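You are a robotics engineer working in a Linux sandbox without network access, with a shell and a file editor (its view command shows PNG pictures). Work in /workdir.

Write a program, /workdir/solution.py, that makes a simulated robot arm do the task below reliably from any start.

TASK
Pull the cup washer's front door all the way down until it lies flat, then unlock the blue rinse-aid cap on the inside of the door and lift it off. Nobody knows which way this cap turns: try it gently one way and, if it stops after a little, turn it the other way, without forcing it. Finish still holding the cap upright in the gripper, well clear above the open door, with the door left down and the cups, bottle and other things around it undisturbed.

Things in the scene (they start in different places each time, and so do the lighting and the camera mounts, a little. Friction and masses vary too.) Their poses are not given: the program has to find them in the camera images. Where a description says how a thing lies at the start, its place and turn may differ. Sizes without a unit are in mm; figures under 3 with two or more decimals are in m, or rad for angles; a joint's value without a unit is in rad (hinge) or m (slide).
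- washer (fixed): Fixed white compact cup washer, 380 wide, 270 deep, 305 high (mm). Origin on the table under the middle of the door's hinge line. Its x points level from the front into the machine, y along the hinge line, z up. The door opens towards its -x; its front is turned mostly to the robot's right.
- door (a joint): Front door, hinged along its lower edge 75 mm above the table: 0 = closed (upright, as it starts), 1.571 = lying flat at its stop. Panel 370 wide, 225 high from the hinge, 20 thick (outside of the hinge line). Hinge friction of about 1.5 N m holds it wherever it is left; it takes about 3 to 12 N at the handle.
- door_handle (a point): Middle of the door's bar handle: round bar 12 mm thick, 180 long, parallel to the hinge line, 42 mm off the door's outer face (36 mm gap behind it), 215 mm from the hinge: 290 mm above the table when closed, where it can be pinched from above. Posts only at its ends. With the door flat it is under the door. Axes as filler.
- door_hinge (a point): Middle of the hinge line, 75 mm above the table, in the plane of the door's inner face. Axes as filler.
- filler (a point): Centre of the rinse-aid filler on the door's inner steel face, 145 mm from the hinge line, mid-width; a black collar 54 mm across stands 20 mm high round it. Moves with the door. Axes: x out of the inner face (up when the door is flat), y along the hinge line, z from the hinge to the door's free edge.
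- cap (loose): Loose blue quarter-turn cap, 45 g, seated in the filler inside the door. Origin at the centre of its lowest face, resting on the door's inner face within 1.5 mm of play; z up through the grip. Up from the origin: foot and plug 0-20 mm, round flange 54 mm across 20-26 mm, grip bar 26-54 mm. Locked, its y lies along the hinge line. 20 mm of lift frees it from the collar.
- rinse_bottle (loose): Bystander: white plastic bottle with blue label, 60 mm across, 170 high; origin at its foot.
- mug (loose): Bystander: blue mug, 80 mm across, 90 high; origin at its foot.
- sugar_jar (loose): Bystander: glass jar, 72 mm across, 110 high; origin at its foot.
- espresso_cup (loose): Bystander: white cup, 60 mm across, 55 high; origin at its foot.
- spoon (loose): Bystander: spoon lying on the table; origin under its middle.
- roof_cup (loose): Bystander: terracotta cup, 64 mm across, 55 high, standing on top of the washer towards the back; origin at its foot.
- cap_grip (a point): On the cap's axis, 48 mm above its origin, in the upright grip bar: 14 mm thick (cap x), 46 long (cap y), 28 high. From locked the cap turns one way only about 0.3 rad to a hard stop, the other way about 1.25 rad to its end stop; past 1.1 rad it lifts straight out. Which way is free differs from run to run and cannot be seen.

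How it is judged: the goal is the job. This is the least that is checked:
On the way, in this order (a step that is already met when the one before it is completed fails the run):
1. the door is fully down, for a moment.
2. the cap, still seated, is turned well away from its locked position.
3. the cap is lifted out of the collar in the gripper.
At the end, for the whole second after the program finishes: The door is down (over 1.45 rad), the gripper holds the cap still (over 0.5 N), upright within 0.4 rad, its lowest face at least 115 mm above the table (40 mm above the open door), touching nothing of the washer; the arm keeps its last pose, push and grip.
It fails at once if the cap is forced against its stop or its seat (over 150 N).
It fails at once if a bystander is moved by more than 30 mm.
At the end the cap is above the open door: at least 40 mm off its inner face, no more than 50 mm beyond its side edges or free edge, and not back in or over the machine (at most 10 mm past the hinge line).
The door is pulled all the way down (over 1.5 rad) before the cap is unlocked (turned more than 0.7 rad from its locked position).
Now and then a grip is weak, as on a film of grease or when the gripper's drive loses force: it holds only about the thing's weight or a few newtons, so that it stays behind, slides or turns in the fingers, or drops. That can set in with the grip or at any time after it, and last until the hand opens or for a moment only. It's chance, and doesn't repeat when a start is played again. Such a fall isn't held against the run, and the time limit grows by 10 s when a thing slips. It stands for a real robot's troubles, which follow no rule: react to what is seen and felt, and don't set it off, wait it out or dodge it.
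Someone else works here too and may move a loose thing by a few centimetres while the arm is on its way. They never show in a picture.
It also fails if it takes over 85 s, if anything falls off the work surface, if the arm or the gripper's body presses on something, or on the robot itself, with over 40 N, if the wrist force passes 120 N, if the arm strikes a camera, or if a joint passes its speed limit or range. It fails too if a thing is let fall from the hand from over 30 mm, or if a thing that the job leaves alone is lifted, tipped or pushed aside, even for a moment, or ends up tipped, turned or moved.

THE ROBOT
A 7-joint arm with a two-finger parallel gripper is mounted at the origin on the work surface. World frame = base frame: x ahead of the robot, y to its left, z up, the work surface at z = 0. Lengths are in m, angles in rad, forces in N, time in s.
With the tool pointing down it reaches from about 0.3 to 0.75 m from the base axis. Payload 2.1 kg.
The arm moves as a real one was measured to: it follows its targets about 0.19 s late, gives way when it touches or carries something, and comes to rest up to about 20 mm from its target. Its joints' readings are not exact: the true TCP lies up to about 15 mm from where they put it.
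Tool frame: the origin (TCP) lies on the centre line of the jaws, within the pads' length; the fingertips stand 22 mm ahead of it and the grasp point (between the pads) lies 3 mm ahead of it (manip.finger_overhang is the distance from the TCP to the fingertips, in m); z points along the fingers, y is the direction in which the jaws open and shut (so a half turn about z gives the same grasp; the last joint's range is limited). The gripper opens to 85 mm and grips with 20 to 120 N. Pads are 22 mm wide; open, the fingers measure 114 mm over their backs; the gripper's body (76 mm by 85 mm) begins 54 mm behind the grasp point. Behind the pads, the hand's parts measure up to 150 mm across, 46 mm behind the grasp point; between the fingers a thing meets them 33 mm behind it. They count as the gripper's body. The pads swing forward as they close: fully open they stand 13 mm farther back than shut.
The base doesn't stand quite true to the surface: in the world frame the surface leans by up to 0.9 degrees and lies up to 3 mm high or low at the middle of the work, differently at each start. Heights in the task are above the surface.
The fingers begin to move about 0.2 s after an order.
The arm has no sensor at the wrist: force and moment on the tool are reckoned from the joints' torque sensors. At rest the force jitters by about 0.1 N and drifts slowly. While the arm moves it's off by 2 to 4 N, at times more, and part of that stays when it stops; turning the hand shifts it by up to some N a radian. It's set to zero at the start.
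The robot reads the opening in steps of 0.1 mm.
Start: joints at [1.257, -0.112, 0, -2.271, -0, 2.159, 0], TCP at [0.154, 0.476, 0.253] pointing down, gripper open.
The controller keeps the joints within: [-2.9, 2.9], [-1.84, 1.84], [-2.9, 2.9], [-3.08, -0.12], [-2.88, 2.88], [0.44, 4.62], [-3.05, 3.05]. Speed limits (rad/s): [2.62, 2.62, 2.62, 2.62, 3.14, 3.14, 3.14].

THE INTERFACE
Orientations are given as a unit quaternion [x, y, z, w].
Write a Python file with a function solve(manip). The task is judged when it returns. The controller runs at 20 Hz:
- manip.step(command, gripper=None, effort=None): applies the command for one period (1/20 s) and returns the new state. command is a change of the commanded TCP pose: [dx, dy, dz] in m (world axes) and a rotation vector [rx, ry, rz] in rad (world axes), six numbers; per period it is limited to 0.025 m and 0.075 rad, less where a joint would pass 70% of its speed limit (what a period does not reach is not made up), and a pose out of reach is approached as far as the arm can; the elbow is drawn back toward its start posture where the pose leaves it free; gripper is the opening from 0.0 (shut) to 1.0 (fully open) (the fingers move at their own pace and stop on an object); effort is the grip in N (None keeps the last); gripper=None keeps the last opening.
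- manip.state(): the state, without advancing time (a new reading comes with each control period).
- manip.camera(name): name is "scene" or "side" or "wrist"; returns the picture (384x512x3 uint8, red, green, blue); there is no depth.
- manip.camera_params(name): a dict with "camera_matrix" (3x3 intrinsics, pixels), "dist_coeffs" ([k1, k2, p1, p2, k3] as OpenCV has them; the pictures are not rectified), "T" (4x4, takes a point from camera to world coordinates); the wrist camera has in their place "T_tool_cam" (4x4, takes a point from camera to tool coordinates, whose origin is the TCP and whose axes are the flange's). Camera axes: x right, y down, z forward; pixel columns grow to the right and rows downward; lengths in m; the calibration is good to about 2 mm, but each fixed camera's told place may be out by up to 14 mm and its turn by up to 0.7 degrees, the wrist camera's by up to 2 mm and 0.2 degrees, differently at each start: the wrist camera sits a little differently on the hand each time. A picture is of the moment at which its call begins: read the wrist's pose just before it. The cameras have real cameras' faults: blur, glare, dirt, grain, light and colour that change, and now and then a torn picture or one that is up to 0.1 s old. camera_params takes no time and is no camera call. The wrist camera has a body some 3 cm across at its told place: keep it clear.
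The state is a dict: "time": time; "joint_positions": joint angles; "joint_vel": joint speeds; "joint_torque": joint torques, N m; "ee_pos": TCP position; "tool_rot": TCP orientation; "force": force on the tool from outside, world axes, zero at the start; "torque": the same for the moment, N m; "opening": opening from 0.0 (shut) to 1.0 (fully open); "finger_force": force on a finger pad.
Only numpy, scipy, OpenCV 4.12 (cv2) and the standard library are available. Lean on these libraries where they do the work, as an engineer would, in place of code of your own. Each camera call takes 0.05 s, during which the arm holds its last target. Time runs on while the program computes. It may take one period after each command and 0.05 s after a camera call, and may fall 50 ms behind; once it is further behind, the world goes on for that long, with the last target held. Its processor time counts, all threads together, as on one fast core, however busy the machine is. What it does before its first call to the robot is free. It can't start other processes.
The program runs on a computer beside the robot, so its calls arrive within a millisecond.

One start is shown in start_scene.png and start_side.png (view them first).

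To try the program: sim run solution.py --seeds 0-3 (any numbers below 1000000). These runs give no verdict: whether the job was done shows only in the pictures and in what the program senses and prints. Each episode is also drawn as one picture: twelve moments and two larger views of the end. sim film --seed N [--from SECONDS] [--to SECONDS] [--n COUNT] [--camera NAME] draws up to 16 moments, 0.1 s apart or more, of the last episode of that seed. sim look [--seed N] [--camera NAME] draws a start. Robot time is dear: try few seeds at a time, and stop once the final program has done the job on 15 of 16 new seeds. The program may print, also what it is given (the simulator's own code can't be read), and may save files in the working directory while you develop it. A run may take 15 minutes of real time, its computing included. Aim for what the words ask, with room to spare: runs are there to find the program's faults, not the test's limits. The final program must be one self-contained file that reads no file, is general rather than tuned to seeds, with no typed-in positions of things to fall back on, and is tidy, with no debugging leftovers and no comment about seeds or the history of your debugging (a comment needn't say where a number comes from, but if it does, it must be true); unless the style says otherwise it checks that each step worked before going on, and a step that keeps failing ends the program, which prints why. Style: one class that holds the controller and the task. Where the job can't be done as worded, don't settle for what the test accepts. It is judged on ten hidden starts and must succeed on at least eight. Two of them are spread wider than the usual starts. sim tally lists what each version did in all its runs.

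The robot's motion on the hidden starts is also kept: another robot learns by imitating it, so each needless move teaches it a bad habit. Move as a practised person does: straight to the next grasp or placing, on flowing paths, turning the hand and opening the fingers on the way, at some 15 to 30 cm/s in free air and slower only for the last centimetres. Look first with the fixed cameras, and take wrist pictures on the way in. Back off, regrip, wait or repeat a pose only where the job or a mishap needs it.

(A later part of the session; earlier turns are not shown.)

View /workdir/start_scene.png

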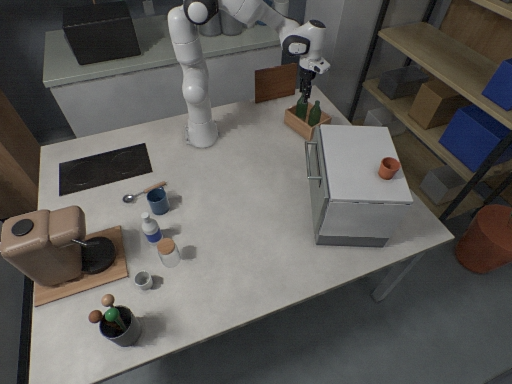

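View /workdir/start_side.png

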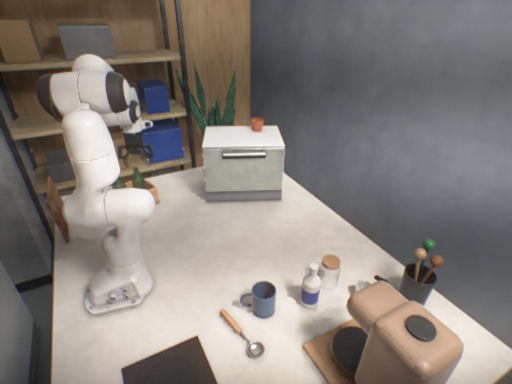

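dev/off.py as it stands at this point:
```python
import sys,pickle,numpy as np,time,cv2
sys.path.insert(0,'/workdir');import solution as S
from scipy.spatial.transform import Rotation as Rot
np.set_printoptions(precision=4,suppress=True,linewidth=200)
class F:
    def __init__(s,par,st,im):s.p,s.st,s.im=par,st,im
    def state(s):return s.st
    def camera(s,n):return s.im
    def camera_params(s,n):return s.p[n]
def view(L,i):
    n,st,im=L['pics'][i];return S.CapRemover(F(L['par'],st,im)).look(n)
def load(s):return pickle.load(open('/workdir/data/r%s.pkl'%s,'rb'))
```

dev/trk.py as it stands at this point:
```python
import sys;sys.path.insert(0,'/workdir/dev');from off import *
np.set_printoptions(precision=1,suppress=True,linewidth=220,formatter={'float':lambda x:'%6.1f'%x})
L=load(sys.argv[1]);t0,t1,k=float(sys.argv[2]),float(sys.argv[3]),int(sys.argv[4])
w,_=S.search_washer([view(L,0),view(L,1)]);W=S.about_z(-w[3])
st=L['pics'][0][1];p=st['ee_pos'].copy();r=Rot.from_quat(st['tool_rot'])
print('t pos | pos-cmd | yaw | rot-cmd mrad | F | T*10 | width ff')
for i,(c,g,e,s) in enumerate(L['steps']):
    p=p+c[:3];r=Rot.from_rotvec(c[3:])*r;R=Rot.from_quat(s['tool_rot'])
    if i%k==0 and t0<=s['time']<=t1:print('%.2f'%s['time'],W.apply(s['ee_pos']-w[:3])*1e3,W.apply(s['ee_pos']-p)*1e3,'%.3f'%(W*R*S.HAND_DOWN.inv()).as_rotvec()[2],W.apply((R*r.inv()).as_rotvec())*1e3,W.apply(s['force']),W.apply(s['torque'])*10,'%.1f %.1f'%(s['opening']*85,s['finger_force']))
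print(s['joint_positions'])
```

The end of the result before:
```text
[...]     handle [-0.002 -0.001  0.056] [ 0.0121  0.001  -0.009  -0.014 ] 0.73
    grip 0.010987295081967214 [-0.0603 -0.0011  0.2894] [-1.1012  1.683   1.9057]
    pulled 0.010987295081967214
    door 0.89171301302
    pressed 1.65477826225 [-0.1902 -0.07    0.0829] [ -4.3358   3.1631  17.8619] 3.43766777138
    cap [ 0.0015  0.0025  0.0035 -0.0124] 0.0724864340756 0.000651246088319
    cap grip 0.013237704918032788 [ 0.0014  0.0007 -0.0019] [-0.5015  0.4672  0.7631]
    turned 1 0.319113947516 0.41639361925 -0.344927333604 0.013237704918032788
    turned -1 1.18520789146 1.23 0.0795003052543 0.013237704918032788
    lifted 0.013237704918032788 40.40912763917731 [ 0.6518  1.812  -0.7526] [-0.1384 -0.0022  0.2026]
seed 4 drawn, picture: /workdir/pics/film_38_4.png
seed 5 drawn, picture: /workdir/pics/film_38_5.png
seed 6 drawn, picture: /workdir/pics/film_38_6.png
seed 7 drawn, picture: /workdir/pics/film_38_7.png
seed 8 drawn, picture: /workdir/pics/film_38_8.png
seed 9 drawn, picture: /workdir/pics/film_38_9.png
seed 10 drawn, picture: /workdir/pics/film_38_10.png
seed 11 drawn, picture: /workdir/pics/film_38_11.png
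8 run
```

```bash
cd /workdir; cat > dev/capv.py <<'E'
import sys;sys.path.insert(0,'/workdir/dev');from off import *
ims=[]
for s in sys.argv[1:]:
    L=load(s);ii=[i for i,p in enumerate(L['pics']) if p[0]=='wrist' and p[1]['ee_pos'][2]<.25 and p[1]['time']>6]
    for i in (ii[0],ii[-1]):
        v=view(L,i);o=v.rgb.copy();c=S.cap_outline(v,L['pics'][i][1]['ee_pos'])
        if c is not None:cv2.drawContours(o,[c],-1,(255,0,0),1)
        cv2.putText(o,s,(5,20),0,.7,(255,0,0),2);ims.append(o)
while len(ims)%4: ims.append(ims[0]*0)
cv2.imwrite('dev/z.png',np.vstack([np.hstack(ims[i:i+4]) for i in range(0,len(ims),4)])[...,::-1])
E
python3 dev/capv.py 4 5 6 7 8 9 10 11
cat > dev/peak.py <<'E'
import sys;sys.path.insert(0,'/workdir/dev');from off import *
for s in sys.argv[1:]:
    L=load(s);T=np.array([x[3]['time'] for x in L['steps']]);Fo=np.array([np.linalg.norm(x[3]['force']) for x in L['steps']])
    print(s,' '.join('%d'%Fo[(T>=t)&(T<t+1)].max() for t in range(1,int(T[-1])+1)))
E
python3 dev/peak.py 4 5 6 7 8 9 10 11; python3 dev/trk.py 6 11 17 2;python3 dev/trk.py 7 4 10.5 2
```

View /workdir/dev/z.png

```text
4 4 5 6 12 12 9 7 5 8 48 6 6 6 8 9 5
5 3 5 4 8 7 8 7 11 54 5 5 4 5 5 4 4
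6 3 5 4 5 7 7 5 4 11 12 4 6 5 4 5 6
7 2 2 4 7 10 8 5 3 24 14 4 3 2 2 1
8 6 5 6 12 12 10 6 10 35 5 5 6 9 11 8
9 4 4 5 6 6 5 6 4 52 4 4 5 6 6 1
10 2 2 2 7 10 10 3 8 29 13 2 6 2 3 1
11 3 3 2 9 11 10 6 3 7 23 3 6 4 5 5 2
t pos | pos-cmd | yaw | rot-cmd mrad | F | T*10 | width ff
11.07 [-160.8  -12.3  168.4] [   2.1  -16.4    8.5] -0.026 [  23.3   -1.3    7.2] [  -2.8   -1.2    0.1] [  -2.5    4.3    6.7] 45.0 0.0
11.18 [-159.1   -4.7  159.3] [   2.4   -9.9    4.3] -0.025 [  23.8   -0.0    7.6] [  -3.1   -1.1    0.6] [  -1.4    5.2    6.0] 45.0 0.0
11.28 [-159.5   -0.3  152.1] [  -0.3   -5.5    1.8] -0.024 [  21.9    1.0    7.5] [  -3.1   -1.8    1.0] [  -1.9    6.1    6.7] 45.0 0.0
11.38 [-159.7    2.1  147.1] [  -2.8   -2.9    1.8] -0.024 [  19.5    1.9    7.1] [  -3.6   -1.5    0.8] [  -1.2    6.1    6.0] 45.0 0.0
11.47 [-159.1    3.6  143.6] [  -4.0   -0.9    3.8] -0.023 [  17.1    2.4    7.7] [  -2.9   -1.3    1.1] [  -1.2    5.5    5.5] 45.0 0.0
11.57 [-157.8    4.9  141.0] [  -3.7    1.3    4.1] -0.022 [  14.6    2.5    8.6] [  -3.3   -2.1    0.4] [  -2.6    4.9    6.4] 45.0 0.0
11.68 [-156.4    6.2  138.8] [  -2.7    4.0    3.3] -0.021 [  12.9    3.0    9.8] [  -3.8   -1.9    0.7] [  -2.2    6.4    7.3] 45.0 0.0
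11.78 [-155.4    6.5  137.3] [  -1.8    6.0    2.6] -0.021 [  12.6    3.9   10.7] [  -3.0   -2.0    1.2] [  -1.7    5.8    6.3] 39.2 0.0
11.88 [-155.2    6.4  136.1] [  -1.6    6.5    1.7] -0.021 [  12.3    4.4   11.1] [  -3.5   -1.5    0.6] [  -1.7    5.8    5.9] 24.4 0.0
11.97 [-155.2    6.2  135.4] [  -1.5    6.3    1.0] -0.021 [  12.0    4.3   11.1] [  -3.3   -1.2    1.4] [  -1.4    5.6    5.1] 13.2 39.0
12.07 [-155.1    6.1  135.4] [  -1.5    6.2    1.0] -0.021 [  11.5    3.8  -38.9] [  -3.3   -0.7    1.5] [  -0.0    6.0    4.8] 13.2 39.3
12.18 [-154.9    6.1  135.4] [  -1.2    6.2    1.0] -0.014 [  11.3    2.9 -131.8] [  -3.9   -1.2    1.5] [  -1.2    6.2    5.4] 13.2 39.3
12.28 [-153.5    6.3  135.3] [   0.2    6.4    0.9] 0.038 [  11.5    1.8 -155.2] [  -3.9   -1.9    1.3] [  -2.1    7.4    7.0] 13.6 15.1
12.38 [-153.4    6.2  135.3] [   0.2    6.3    0.9] 0.106 [  11.1    2.4 -138.1] [  -5.5   -1.2    2.4] [  -0.6   13.8    5.6] 13.6 14.4
12.47 [-153.8    6.2  135.3] [  -0.2    6.3    0.9] 0.167 [  11.5    1.0 -112.3] [  -4.6   -1.2    2.0] [  -1.2   11.9    4.0] 13.6 14.4
12.57 [-155.0    5.9  135.4] [  -1.3    6.0    0.9] 0.214 [  11.1    1.1  -95.1] [  -4.4   -2.7    2.1] [  -3.7   11.6    5.5] 13.6 14.4
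12.68 [-155.8    5.7  135.4] [  -2.2    5.8    0.9] 0.252 [  10.9    1.3  -87.6] [  -4.9   -2.5    0.3] [  -5.1   10.3    5.0] 13.6 14.4
12.78 [-156.0    5.6  135.4] [  -2.4    5.7    1.0] 0.282 [  10.9    0.7  -86.9] [  -4.7   -2.9   -0.0] [  -5.1    9.0    3.6] 13.8 14.4
12.88 [-156.0    5.6  135.4] [  -2.4    5.7    1.0] 0.310 [  11.0    0.3  -89.0] [  -3.4   -1.8   -0.4] [  -3.7    6.9    0.6] 14.2 14.4
12.97 [-156.1    5.6  135.4] [  -2.4    5.7    0.9] 0.335 [  10.9    1.4   79.7] [  -3.0   -2.4    0.1] [  -4.1    6.2    1.2] 14.6 14.3
13.07 [-156.1    5.6  135.3] [  -2.5    5.7    0.9] 0.307 [  11.0    2.3  195.1] [  -2.9   -2.1   -1.0] [  -4.5    3.6    3.3] 14.6 5.2
13.18 [-156.4    5.6  135.2] [  -2.8    5.7    0.8] 0.219 [  10.9    3.9  248.8] [  -2.2   -2.2   -0.3] [  -4.1    1.9    4.8] 13.8 10.1
13.28 [-156.2    5.6  135.1] [  -2.6    5.7    0.7] 0.104 [  10.9    6.6  233.6] [  -3.4   -1.7    0.8] [  -2.8    4.7    6.1] 13.6 14.1
13.38 [-155.3    5.7  135.1] [  -1.7    5.8    0.7] -0.007 [  10.3    9.3  213.8] [  -2.7   -1.1    1.0] [  -2.2    3.3    4.6] 13.6 14.2
13.47 [-154.7    5.8  135.1] [  -1.0    5.9    0.7] -0.109 [  10.1   10.7  175.1] [  -3.6   -0.9    0.8] [  -2.7    3.9    5.9] 13.6 14.2
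13.57 [-154.3    5.9  135.1] [  -0.7    6.0    0.7] -0.192 [   9.9   11.4  135.1] [  -5.1   -1.3    1.0] [  -1.4    7.5    9.2] 13.6 14.1
13.68 [-154.0    5.9  135.2] [  -0.4    6.0    0.7] -0.254 [   9.6   11.4  103.7] [  -4.7   -1.3    1.4] [  -0.5    7.0    8.7] 13.6 14.0
13.78 [-153.8    5.9  135.2] [  -0.2    6.0    0.7] -0.300 [   9.5   11.3   88.0] [  -4.0   -1.1    1.0] [  -1.6    5.2    8.0] 13.6 14.0
13.88 [-153.6    6.0  135.1] [  -0.0    6.1    0.7] -0.336 [   9.6   11.0   81.3] [  -4.7   -1.7    0.8] [  -2.4    5.7    9.4] 13.6 14.0
13.97 [-153.4    6.0  135.1] [   0.2    6.1    0.7] -0.369 [   9.6   10.8   78.4] [  -4.3   -1.3   -0.0] [  -3.2    4.4    8.7] 13.6 14.0
14.07 [-153.3    6.0  135.1] [   0.3    6.1    0.7] -0.400 [   9.6   10.7   80.0] [  -3.8   -1.3    0.0] [  -3.2    3.5    8.1] 13.6 14.0
14.18 [-153.1    6.0  135.2] [   0.5    6.1    0.7] -0.432 [   9.5   10.7   99.7] [  -3.3   -1.5    0.2] [  -3.0    3.2    8.1] 13.6 14.1
14.28 [-152.9    6.1  135.2] [   0.7    6.2    0.7] -0.473 [   9.8   10.7  141.9] [  -3.2   -1.3   -0.4] [  -3.8    2.0    7.6] 13.6 14.1
14.38 [-152.6    6.1  135.1] [   1.0    6.2    0.7] -0.533 [  10.0   10.4  181.5] [  -2.3   -2.5    0.2] [  -4.8    0.5    6.9] 13.6 14.1
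14.47 [-152.2    6.2  135.1] [   1.4    6.3    0.7] -0.615 [   9.9   10.3  200.1] [  -3.2   -1.7    0.3] [  -3.8    2.4    8.5] 13.6 14.0
14.57 [-151.8    5.9  135.1] [   1.9    6.0    0.7] -0.706 [   8.6   10.6  208.3] [  -3.6   -0.9    0.6] [  -3.0    2.3    8.7] 13.6 14.1
14.68 [-151.3    5.6  135.2] [   2.3    5.7    0.8] -0.803 [   7.2   10.9  212.0] [  -3.6   -3.0    0.4] [  -6.4    2.4   10.1] 13.6 14.1
14.78 [-150.9    5.2  135.2] [   2.7    5.3    0.8] -0.901 [   6.3   11.0  213.7] [  -3.7   -2.6    0.5] [  -6.3    2.2   10.2] 13.6 14.1
14.88 [-150.6    4.8  135.2] [   3.0    4.9    0.8] -1.000 [   5.5   11.1  206.9] [  -2.4   -1.7    1.4] [  -3.0    0.0    8.1] 13.6 14.1
14.97 [-150.5    4.2  135.3] [   3.2    4.3    0.9] -1.097 [   4.6   11.2  165.4] [  -2.6   -1.9    0.8] [  -5.4    0.8    8.3] 13.6 14.1
15.07 [-150.6    3.7  135.5] [   3.1    3.8    1.0] -1.173 [   3.4   11.4   88.6] [  -3.8   -1.9   -0.0] [  -7.0    2.7    9.7] 13.6 14.1
15.22 [-150.5    3.6  135.6] [   3.1    3.7   -0.6] -1.224 [   2.8   11.2   38.0] [  -3.8   -2.2    0.8] [  -5.9    2.9    9.5] 13.6 14.1
15.32 [-150.6    3.4  135.7] [   3.1    3.5   -8.9] -1.235 [   2.4   11.0   26.5] [  -4.6   -2.1   -0.3] [  -6.4    4.6    9.5] 13.6 14.1
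15.43 [-150.7    2.8  136.3] [   2.9    2.9  -22.1] -1.241 [   1.1   10.9   20.4] [  -4.6   -0.2    0.1] [   0.1    5.5    7.6] 13.6 14.1
15.57 [-150.5    1.1  142.0] [   3.2    1.2  -30.9] -1.246 [   1.1   10.2   15.6] [  -5.0    0.9   -0.5] [   1.5    6.8    9.1] 13.6 14.1
15.68 [-149.8    0.2  150.3] [   3.8    0.3  -36.7] -1.248 [   1.6    8.5   13.8] [  -4.5    0.6   -0.5] [   1.3    5.8    8.0] 13.6 14.1
15.82 [-148.7   -0.9  169.9] [   4.9   -0.8  -28.3] -1.250 [   1.6    4.3   11.8] [  -4.4   -1.1   -1.1] [  -3.7    6.6    6.7] 13.6 14.1
15.93 [-148.5   -1.2  182.8] [   5.1   -1.1  -22.9] -1.251 [  -0.8    1.1   10.7] [  -5.4    0.4   -0.9] [  -1.3    8.2    9.5] 13.6 14.1
16.02 [-148.7   -0.8  192.6] [   4.9   -0.7  -16.8] -1.252 [  -1.2   -1.1    9.7] [  -5.7    0.3   -0.5] [  -1.2    8.7   10.1] 13.6 14.1
16.18 [-149.5   -0.4  201.3] [   4.2   -0.3   -8.1] -1.253 [  -1.4   -2.0    8.6] [  -5.5    1.3    0.9] [   2.2    7.5   10.1] 13.6 14.1
16.27 [-149.9   -0.2  202.8] [   3.7   -0.1   -6.7] -1.254 [  -1.3   -1.6    8.2] [  -5.5    1.1    0.5] [   1.8    7.6   10.0] 13.6 14.1
16.38 [-150.1    0.0  202.6] [   3.5    0.1   -6.8] -1.254 [  -0.2   -1.1    8.1] [  -5.6    1.4    0.6] [   2.3    7.6   10.3] 13.6 14.1
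[   0.1    0.3   -0.1   -1.8    0.0    2.2    1.4]
t pos | pos-cmd | yaw | rot-cmd mrad | F | T*10 | width ff
4.01 [ -76.4  -19.0  298.9] [  -2.1    1.7    9.2] -0.061 [   3.3   30.5  -13.4] [  -1.8    0.1   -0.3] [  -0.4    1.4   -0.7] 34.9 0.0
4.11 [ -76.3  -18.8  293.8] [  -2.4    1.8    7.2] -0.059 [   3.6   29.9  -12.9] [  -1.6   -0.2    0.2] [  -1.0    1.2   -0.9] 34.9 0.0
4.21 [ -76.2  -18.5  289.8] [  -2.5    2.1    4.4] -0.059 [   3.5   29.2  -12.5] [  -2.8    0.5   -0.3] [   0.2    2.9   -1.2] 34.9 0.0
4.31 [ -76.0  -18.2  287.0] [  -2.4    2.4    0.8] -0.058 [   3.4   28.8  -12.0] [  -3.3    0.1    0.4] [  -0.4    3.1   -1.5] 34.9 0.0
4.41 [ -75.7  -17.9  285.9] [  -2.3    2.9   -1.1] -0.057 [   3.8   29.1  -11.6] [  -2.9    0.4    0.1] [  -0.2    2.7   -1.3] 29.1 0.0
4.51 [ -75.0  -17.9  286.2] [  -1.5    2.9   -1.1] -0.057 [   3.3   27.0  -11.6] [   3.9   -0.7   -5.2] [  -1.9  -15.1   -1.3] 14.3 4.5
4.61 [ -73.7  -18.1  286.3] [  -0.2    2.8   -1.0] -0.056 [   2.1   23.1  -10.8] [  -1.1    2.0    0.4] [   3.1   -0.3   -0.6] 11.0 43.7
4.71 [ -73.8  -18.0  286.2] [  11.9   -1.4    2.9] -0.056 [   4.2   72.4  -10.2] [  -1.4    1.4    2.6] [   1.1    2.0   -0.5] 11.0 43.8
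4.81 [ -73.8  -18.0  286.1] [  20.5   -1.8    6.0] -0.054 [   8.4   86.2   -8.9] [   2.6    2.9    6.0] [   5.2   -7.4   -0.9] 11.0 44.0
4.91 [ -75.5  -17.8  285.4] [  29.0   -2.2    9.7] -0.053 [  10.3   95.6   -6.8] [   2.5    2.3    5.2] [   4.8   -5.2   -1.2] 11.0 44.0
5.01 [ -82.0  -17.4  283.1] [  33.8   -2.4   13.0] -0.052 [  13.4  108.9   -5.5] [   2.8    3.1    6.4] [   5.9   -5.9   -0.7] 11.0 44.0
5.11 [ -92.2  -16.7  279.0] [  35.8   -2.4   15.8] -0.051 [  18.8  119.2   -4.4] [   3.3    4.0    5.5] [   7.8   -6.5    0.5] 11.0 44.0
5.21 [-104.5  -15.9  273.2] [  35.9   -2.3   18.2] -0.051 [  23.8  125.7   -2.9] [   2.6    4.1    4.3] [   7.9   -5.7    0.9] 11.0 44.0
5.31 [-117.7  -15.0  265.9] [  35.1   -2.1   20.3] -0.050 [  27.3  128.7   -1.1] [   1.9    4.4    3.8] [   7.2   -5.7    1.5] 11.0 44.0
5.41 [-130.9  -14.1  257.3] [  33.8   -1.8   22.2] -0.049 [  28.9  128.7    0.7] [   3.2    2.1    2.7] [   3.9   -6.8    1.1] 11.0 44.0
5.51 [-143.7  -13.2  247.5] [  32.1   -1.6   23.7] -0.048 [  29.0  126.2    2.2] [   2.8    3.1    2.1] [   3.3   -6.3    2.0] 11.0 44.0
5.61 [-155.9  -12.4  236.8] [  30.1   -1.3   24.8] -0.047 [  27.8  121.5    3.0] [   5.0   -0.7   -2.2] [  -5.1   -8.5   -1.8] 11.0 43.6
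5.71 [-166.6  -11.6  225.9] [  28.4   -1.0   25.9] -0.048 [  22.2  113.8    0.9] [   7.3   -5.5   -1.6] [ -13.8  -11.7   -6.7] 11.0 43.5
5.81 [-175.8  -11.0  215.0] [  26.7   -0.8   26.7] -0.048 [  17.4  105.1   -0.6] [   8.3   -5.8   -3.3] [ -13.1  -10.1   -6.8] 11.0 43.5
5.91 [-184.3  -10.4  203.7] [  24.5   -0.6   26.4] -0.049 [  10.7   97.6   -3.7] [   7.0   -4.8   -0.9] [ -10.8   -9.4   -6.1] 11.0 43.6
6.01 [-191.2   -9.7  193.1] [  22.6   -0.2   25.7] -0.050 [   5.4   87.1   -6.9] [   6.4   -5.8   -1.1] [ -11.5   -8.1   -7.8] 11.0 43.6
6.11 [-196.7   -9.1  183.4] [  20.8    0.2   24.5] -0.050 [   1.4   74.3   -8.8] [   4.4   -6.7   -0.1] [ -12.2   -5.1   -9.4] 11.0 43.7
6.21 [-201.1   -8.6  174.8] [  19.0    0.5   22.4] -0.050 [  -2.6   60.1  -10.5] [   5.3   -6.1   -0.3] [ -10.9   -4.7   -8.5] 11.0 43.6
6.31 [-204.4   -8.2  167.7] [  17.2    0.8   19.4] -0.049 [  -4.2   43.9   -9.7] [   3.9   -4.7    1.3] [  -9.0   -4.7   -7.0] 11.0 43.6
6.41 [-207.0   -7.9  161.7] [  15.1    1.2   14.8] -0.048 [  -3.7   24.9   -7.8] [   4.3   -4.6    1.0] [  -8.8   -6.0   -7.5] 11.0 43.5
6.51 [-208.9   -7.6  157.0] [  13.2    1.4   10.1] -0.046 [  -2.0   10.8   -5.1] [   3.7   -4.4    1.9] [  -7.8   -6.3   -7.0] 11.0 43.6
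6.61 [-210.0   -7.5  154.3] [  -2.3    2.8   -1.4] -0.044 [   4.2   26.4   -9.1] [   3.1   -4.1    3.5] [  -7.2   -7.3   -6.2] 11.0 43.6
6.71 [-212.2   -7.0  151.9] [  -4.5    3.3   -3.7] -0.047 [   7.9   29.6  -11.0] [  -1.7   -1.1    0.1] [  -0.4   10.3   -1.9] 24.2 0.0
6.81 [-212.6   -6.9  151.6] [  -1.2    3.4   -8.6] -0.048 [  10.2   30.6  -11.4] [  -2.2   -1.0    0.1] [  -0.7   10.2   -2.5] 33.9 0.0
6.91 [-212.6   -6.9  151.8] [   8.4    3.2  -18.9] -0.048 [  11.4   30.8  -11.8] [  -1.4   -0.7    0.1] [  -0.1   10.1   -1.9] 34.0 0.0
7.01 [-214.2   -7.3  153.8] [  23.0    2.5  -33.5] -0.046 [  10.5   27.3   -9.9] [  -1.1   -0.5   -1.2] [   0.3   10.7   -1.7] 34.0 0.0
7.11 [-222.3   -7.8  160.0] [  30.8    3.3  -46.3] -0.035 [   6.0    9.2    4.7] [  -2.2   -0.9   -1.5] [   0.2   11.4   -2.7] 34.0 0.0
7.21 [-237.8   -9.8  172.7] [  24.1    5.7  -53.7] -0.033 [   4.3  -38.5   12.5] [  -1.2    0.8   -1.5] [   0.9   10.8    0.3] 34.0 0.0
7.31 [-255.1  -13.9  190.8] [   1.9   10.3  -54.5] -0.038 [  -0.1  -98.8    7.4] [  -3.2    0.2   -1.2] [   0.5   11.7   -0.9] 34.0 0.0
7.41 [-263.9  -19.3  212.7] [ -20.3   15.7  -47.1] -0.042 [  -4.2 -157.8    2.2] [  -4.7    1.6   -0.3] [   1.0   11.7    0.2] 34.0 0.0
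7.51 [-259.1  -25.4  235.7] [ -29.9   21.6  -33.3] -0.038 [  -0.2 -206.9   10.5] [  -5.1    1.7   -0.4] [   1.5   11.6    0.0] 20.8 0.0
7.61 [-244.9  -34.2  254.9] [ -30.7   24.4  -17.6] -0.034 [  -0.1 -223.2   20.8] [  -3.1   -0.5    0.7] [  -0.4    9.0   -1.7] 5.8 0.0
7.71 [-226.7  -43.1  267.8] [ -28.3   24.7   -1.3] -0.033 [  -4.1 -214.6   26.6] [  -3.1    0.3    2.0] [  -0.1    7.3   -1.0] 0.0 0.0
7.81 [-208.4  -49.7  274.1] [ -25.7   24.8   14.0] -0.035 [  -9.3 -196.2   27.0] [  -1.5   -0.9    2.0] [  -1.3    4.8   -1.5] 0.0 0.0
7.91 [-192.3  -54.7  272.7] [ -22.3   24.5   23.2] -0.040 [ -11.4 -170.9   23.5] [  -2.2    1.2    0.9] [   1.4    5.2   -0.6] 0.0 0.0
8.01 [-178.4  -59.0  264.4] [ -17.7   23.3   23.3] -0.044 [  -7.5 -134.3   20.5] [  -2.5    0.1    0.9] [  -0.3    4.5   -1.7] 0.0 0.0
8.11 [-166.7  -63.0  252.6] [ -11.4   21.3   16.0] -0.047 [   1.8  -83.7   19.2] [  -1.8    1.3   -0.1] [   1.2    3.2   -0.7] 0.0 0.0
8.21 [-157.5  -67.1  241.4] [  -3.5   18.3    5.0] -0.050 [  13.0  -29.5   17.7] [  -2.5    0.4   -0.8] [   0.1    3.7   -1.7] 0.0 0.0
8.31 [-151.9  -71.2  233.7] [  11.7   13.6    6.3] -0.053 [  19.3   -7.1   14.8] [  -2.5   -0.1    0.1] [  -0.8    2.8   -2.0] 0.0 0.0
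8.41 [-152.7  -74.8  228.6] [  19.7    9.5   11.8] -0.057 [  18.3   -4.8   11.0] [  -1.5    0.3    0.5] [  -0.7    1.6   -1.3] 0.0 0.0
8.51 [-158.8  -78.0  223.7] [  21.8    5.9   18.0] -0.068 [  16.2   -3.4    0.3] [  -2.3    0.1    1.1] [  -0.4    1.9   -1.3] -0.0 0.2
8.61 [-164.7  -78.4  217.2] [  23.3    5.0   23.1] -0.076 [  15.9   -3.1   -8.2] [   0.1    1.0    2.7] [   3.6   -6.0   -1.9] -0.0 1.6
8.71 [-170.2  -78.1  208.7] [  24.3    5.0   26.8] -0.079 [  13.5   -3.9  -11.2] [   1.5    1.6    2.7] [   3.9   -8.4   -1.3] -0.0 1.9
8.81 [-176.3  -77.8  198.2] [  23.9    5.0   28.8] -0.080 [  11.1   -4.4  -12.1] [   2.6    1.6    1.3] [   4.1   -9.0   -0.6] -0.0 1.8
8.91 [-182.3  -77.5  186.0] [  22.7    5.1   29.5] -0.080 [   9.6   -4.2  -12.1] [   2.4    0.7    1.7] [   2.4   -9.6   -1.1] -0.0 1.7
9.01 [-187.6  -77.3  173.1] [  21.2    5.0   29.8] -0.080 [   8.4   -3.8  -11.8] [   2.7    1.9    3.0] [   2.8   -9.8   -0.2] -0.0 1.6
9.11 [-192.8  -77.4  160.1] [  18.9    4.7   30.4] -0.080 [   7.1   -3.1  -11.8] [   2.2    1.7    1.8] [   2.9   -8.1   -0.3] -0.0 1.6
9.21 [-197.4  -77.6  147.2] [  16.2    4.4   30.4] -0.080 [   5.8   -2.3  -11.9] [   0.9    1.0    2.9] [   1.1   -6.6   -1.0] -0.0 1.5
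9.31 [-201.0  -77.8  134.3] [  13.5    4.2   27.8] -0.080 [   4.6   -1.4  -11.7] [  -0.2    0.9    2.0] [   1.2   -4.7   -1.2] -0.0 1.4
9.41 [-203.4  -77.9  122.2] [  11.4    4.0   23.5] -0.079 [   4.1   -0.3  -11.4] [   0.1    0.9    2.7] [   0.5   -4.6   -1.0] -0.0 1.3
9.51 [-205.0  -78.0  111.8] [   9.8    3.9   19.0] -0.079 [   4.5    0.9  -11.3] [   0.6    1.3    3.6] [   0.4   -5.4   -0.4] -0.0 1.3
9.61 [-205.8  -78.2  103.6] [   8.9    3.8   15.4] -0.079 [   5.2    2.0  -11.0] [   1.8    1.2    3.6] [   0.7   -6.7    0.3] 0.0 1.3
9.71 [-206.3  -78.7  102.4] [   8.3    3.3   18.2] -0.079 [   3.4    1.7  -11.5] [   3.7    7.9   23.4] [  18.8  -19.3   -0.8] 0.0 12.6
9.81 [-206.1  -78.7  102.5] [   8.2    3.3   22.1] -0.079 [   2.9    1.4  -11.0] [  -0.6    5.7   14.6] [  13.7   -3.2   -0.7] 0.0 6.5
9.96 [-206.1  -78.7  102.4] [   2.5   11.3    2.1] -0.079 [   8.9   -4.4   11.8] [  -0.9    7.4   19.7] [  18.4   -2.6   -0.7] 0.0 9.1
10.06 [-206.0  -79.1  102.8] [   1.4   12.5  -11.6] -0.079 [   7.2   -4.6   10.7] [  -1.6    3.7    4.3] [   7.8    0.9   -0.7] 0.0 1.6
10.16 [-205.3  -82.1  105.1] [   1.9    7.9  -27.1] -0.080 [  -0.3   -5.9    7.2] [  -2.0    1.4   -0.7] [   1.3    1.9   -0.7] 0.0 0.0
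10.26 [-204.3  -85.9  110.9] [   2.4   -0.5  -44.7] -0.080 [  -5.0   -6.4    4.4] [  -1.9    1.2   -2.2] [   1.5    2.0   -0.5] 0.0 0.0
10.36 [-203.7  -87.6  123.4] [   1.6   -8.2  -55.5] -0.081 [   1.5   -5.2    0.8] [  -3.0   -0.7   -1.6] [  -0.7    3.5   -1.8] 0.0 0.0
10.46 [-202.9  -87.3  143.8] [  -0.3  -15.4  -55.5] -0.080 [   6.4   -5.7   -2.0] [  -1.1    0.2   -0.7] [   0.2    0.5   -0.1] 6.0 0.0
[   0.1   -0.3   -0.1   -2.4   -0.0    2.1   -0.8]
```

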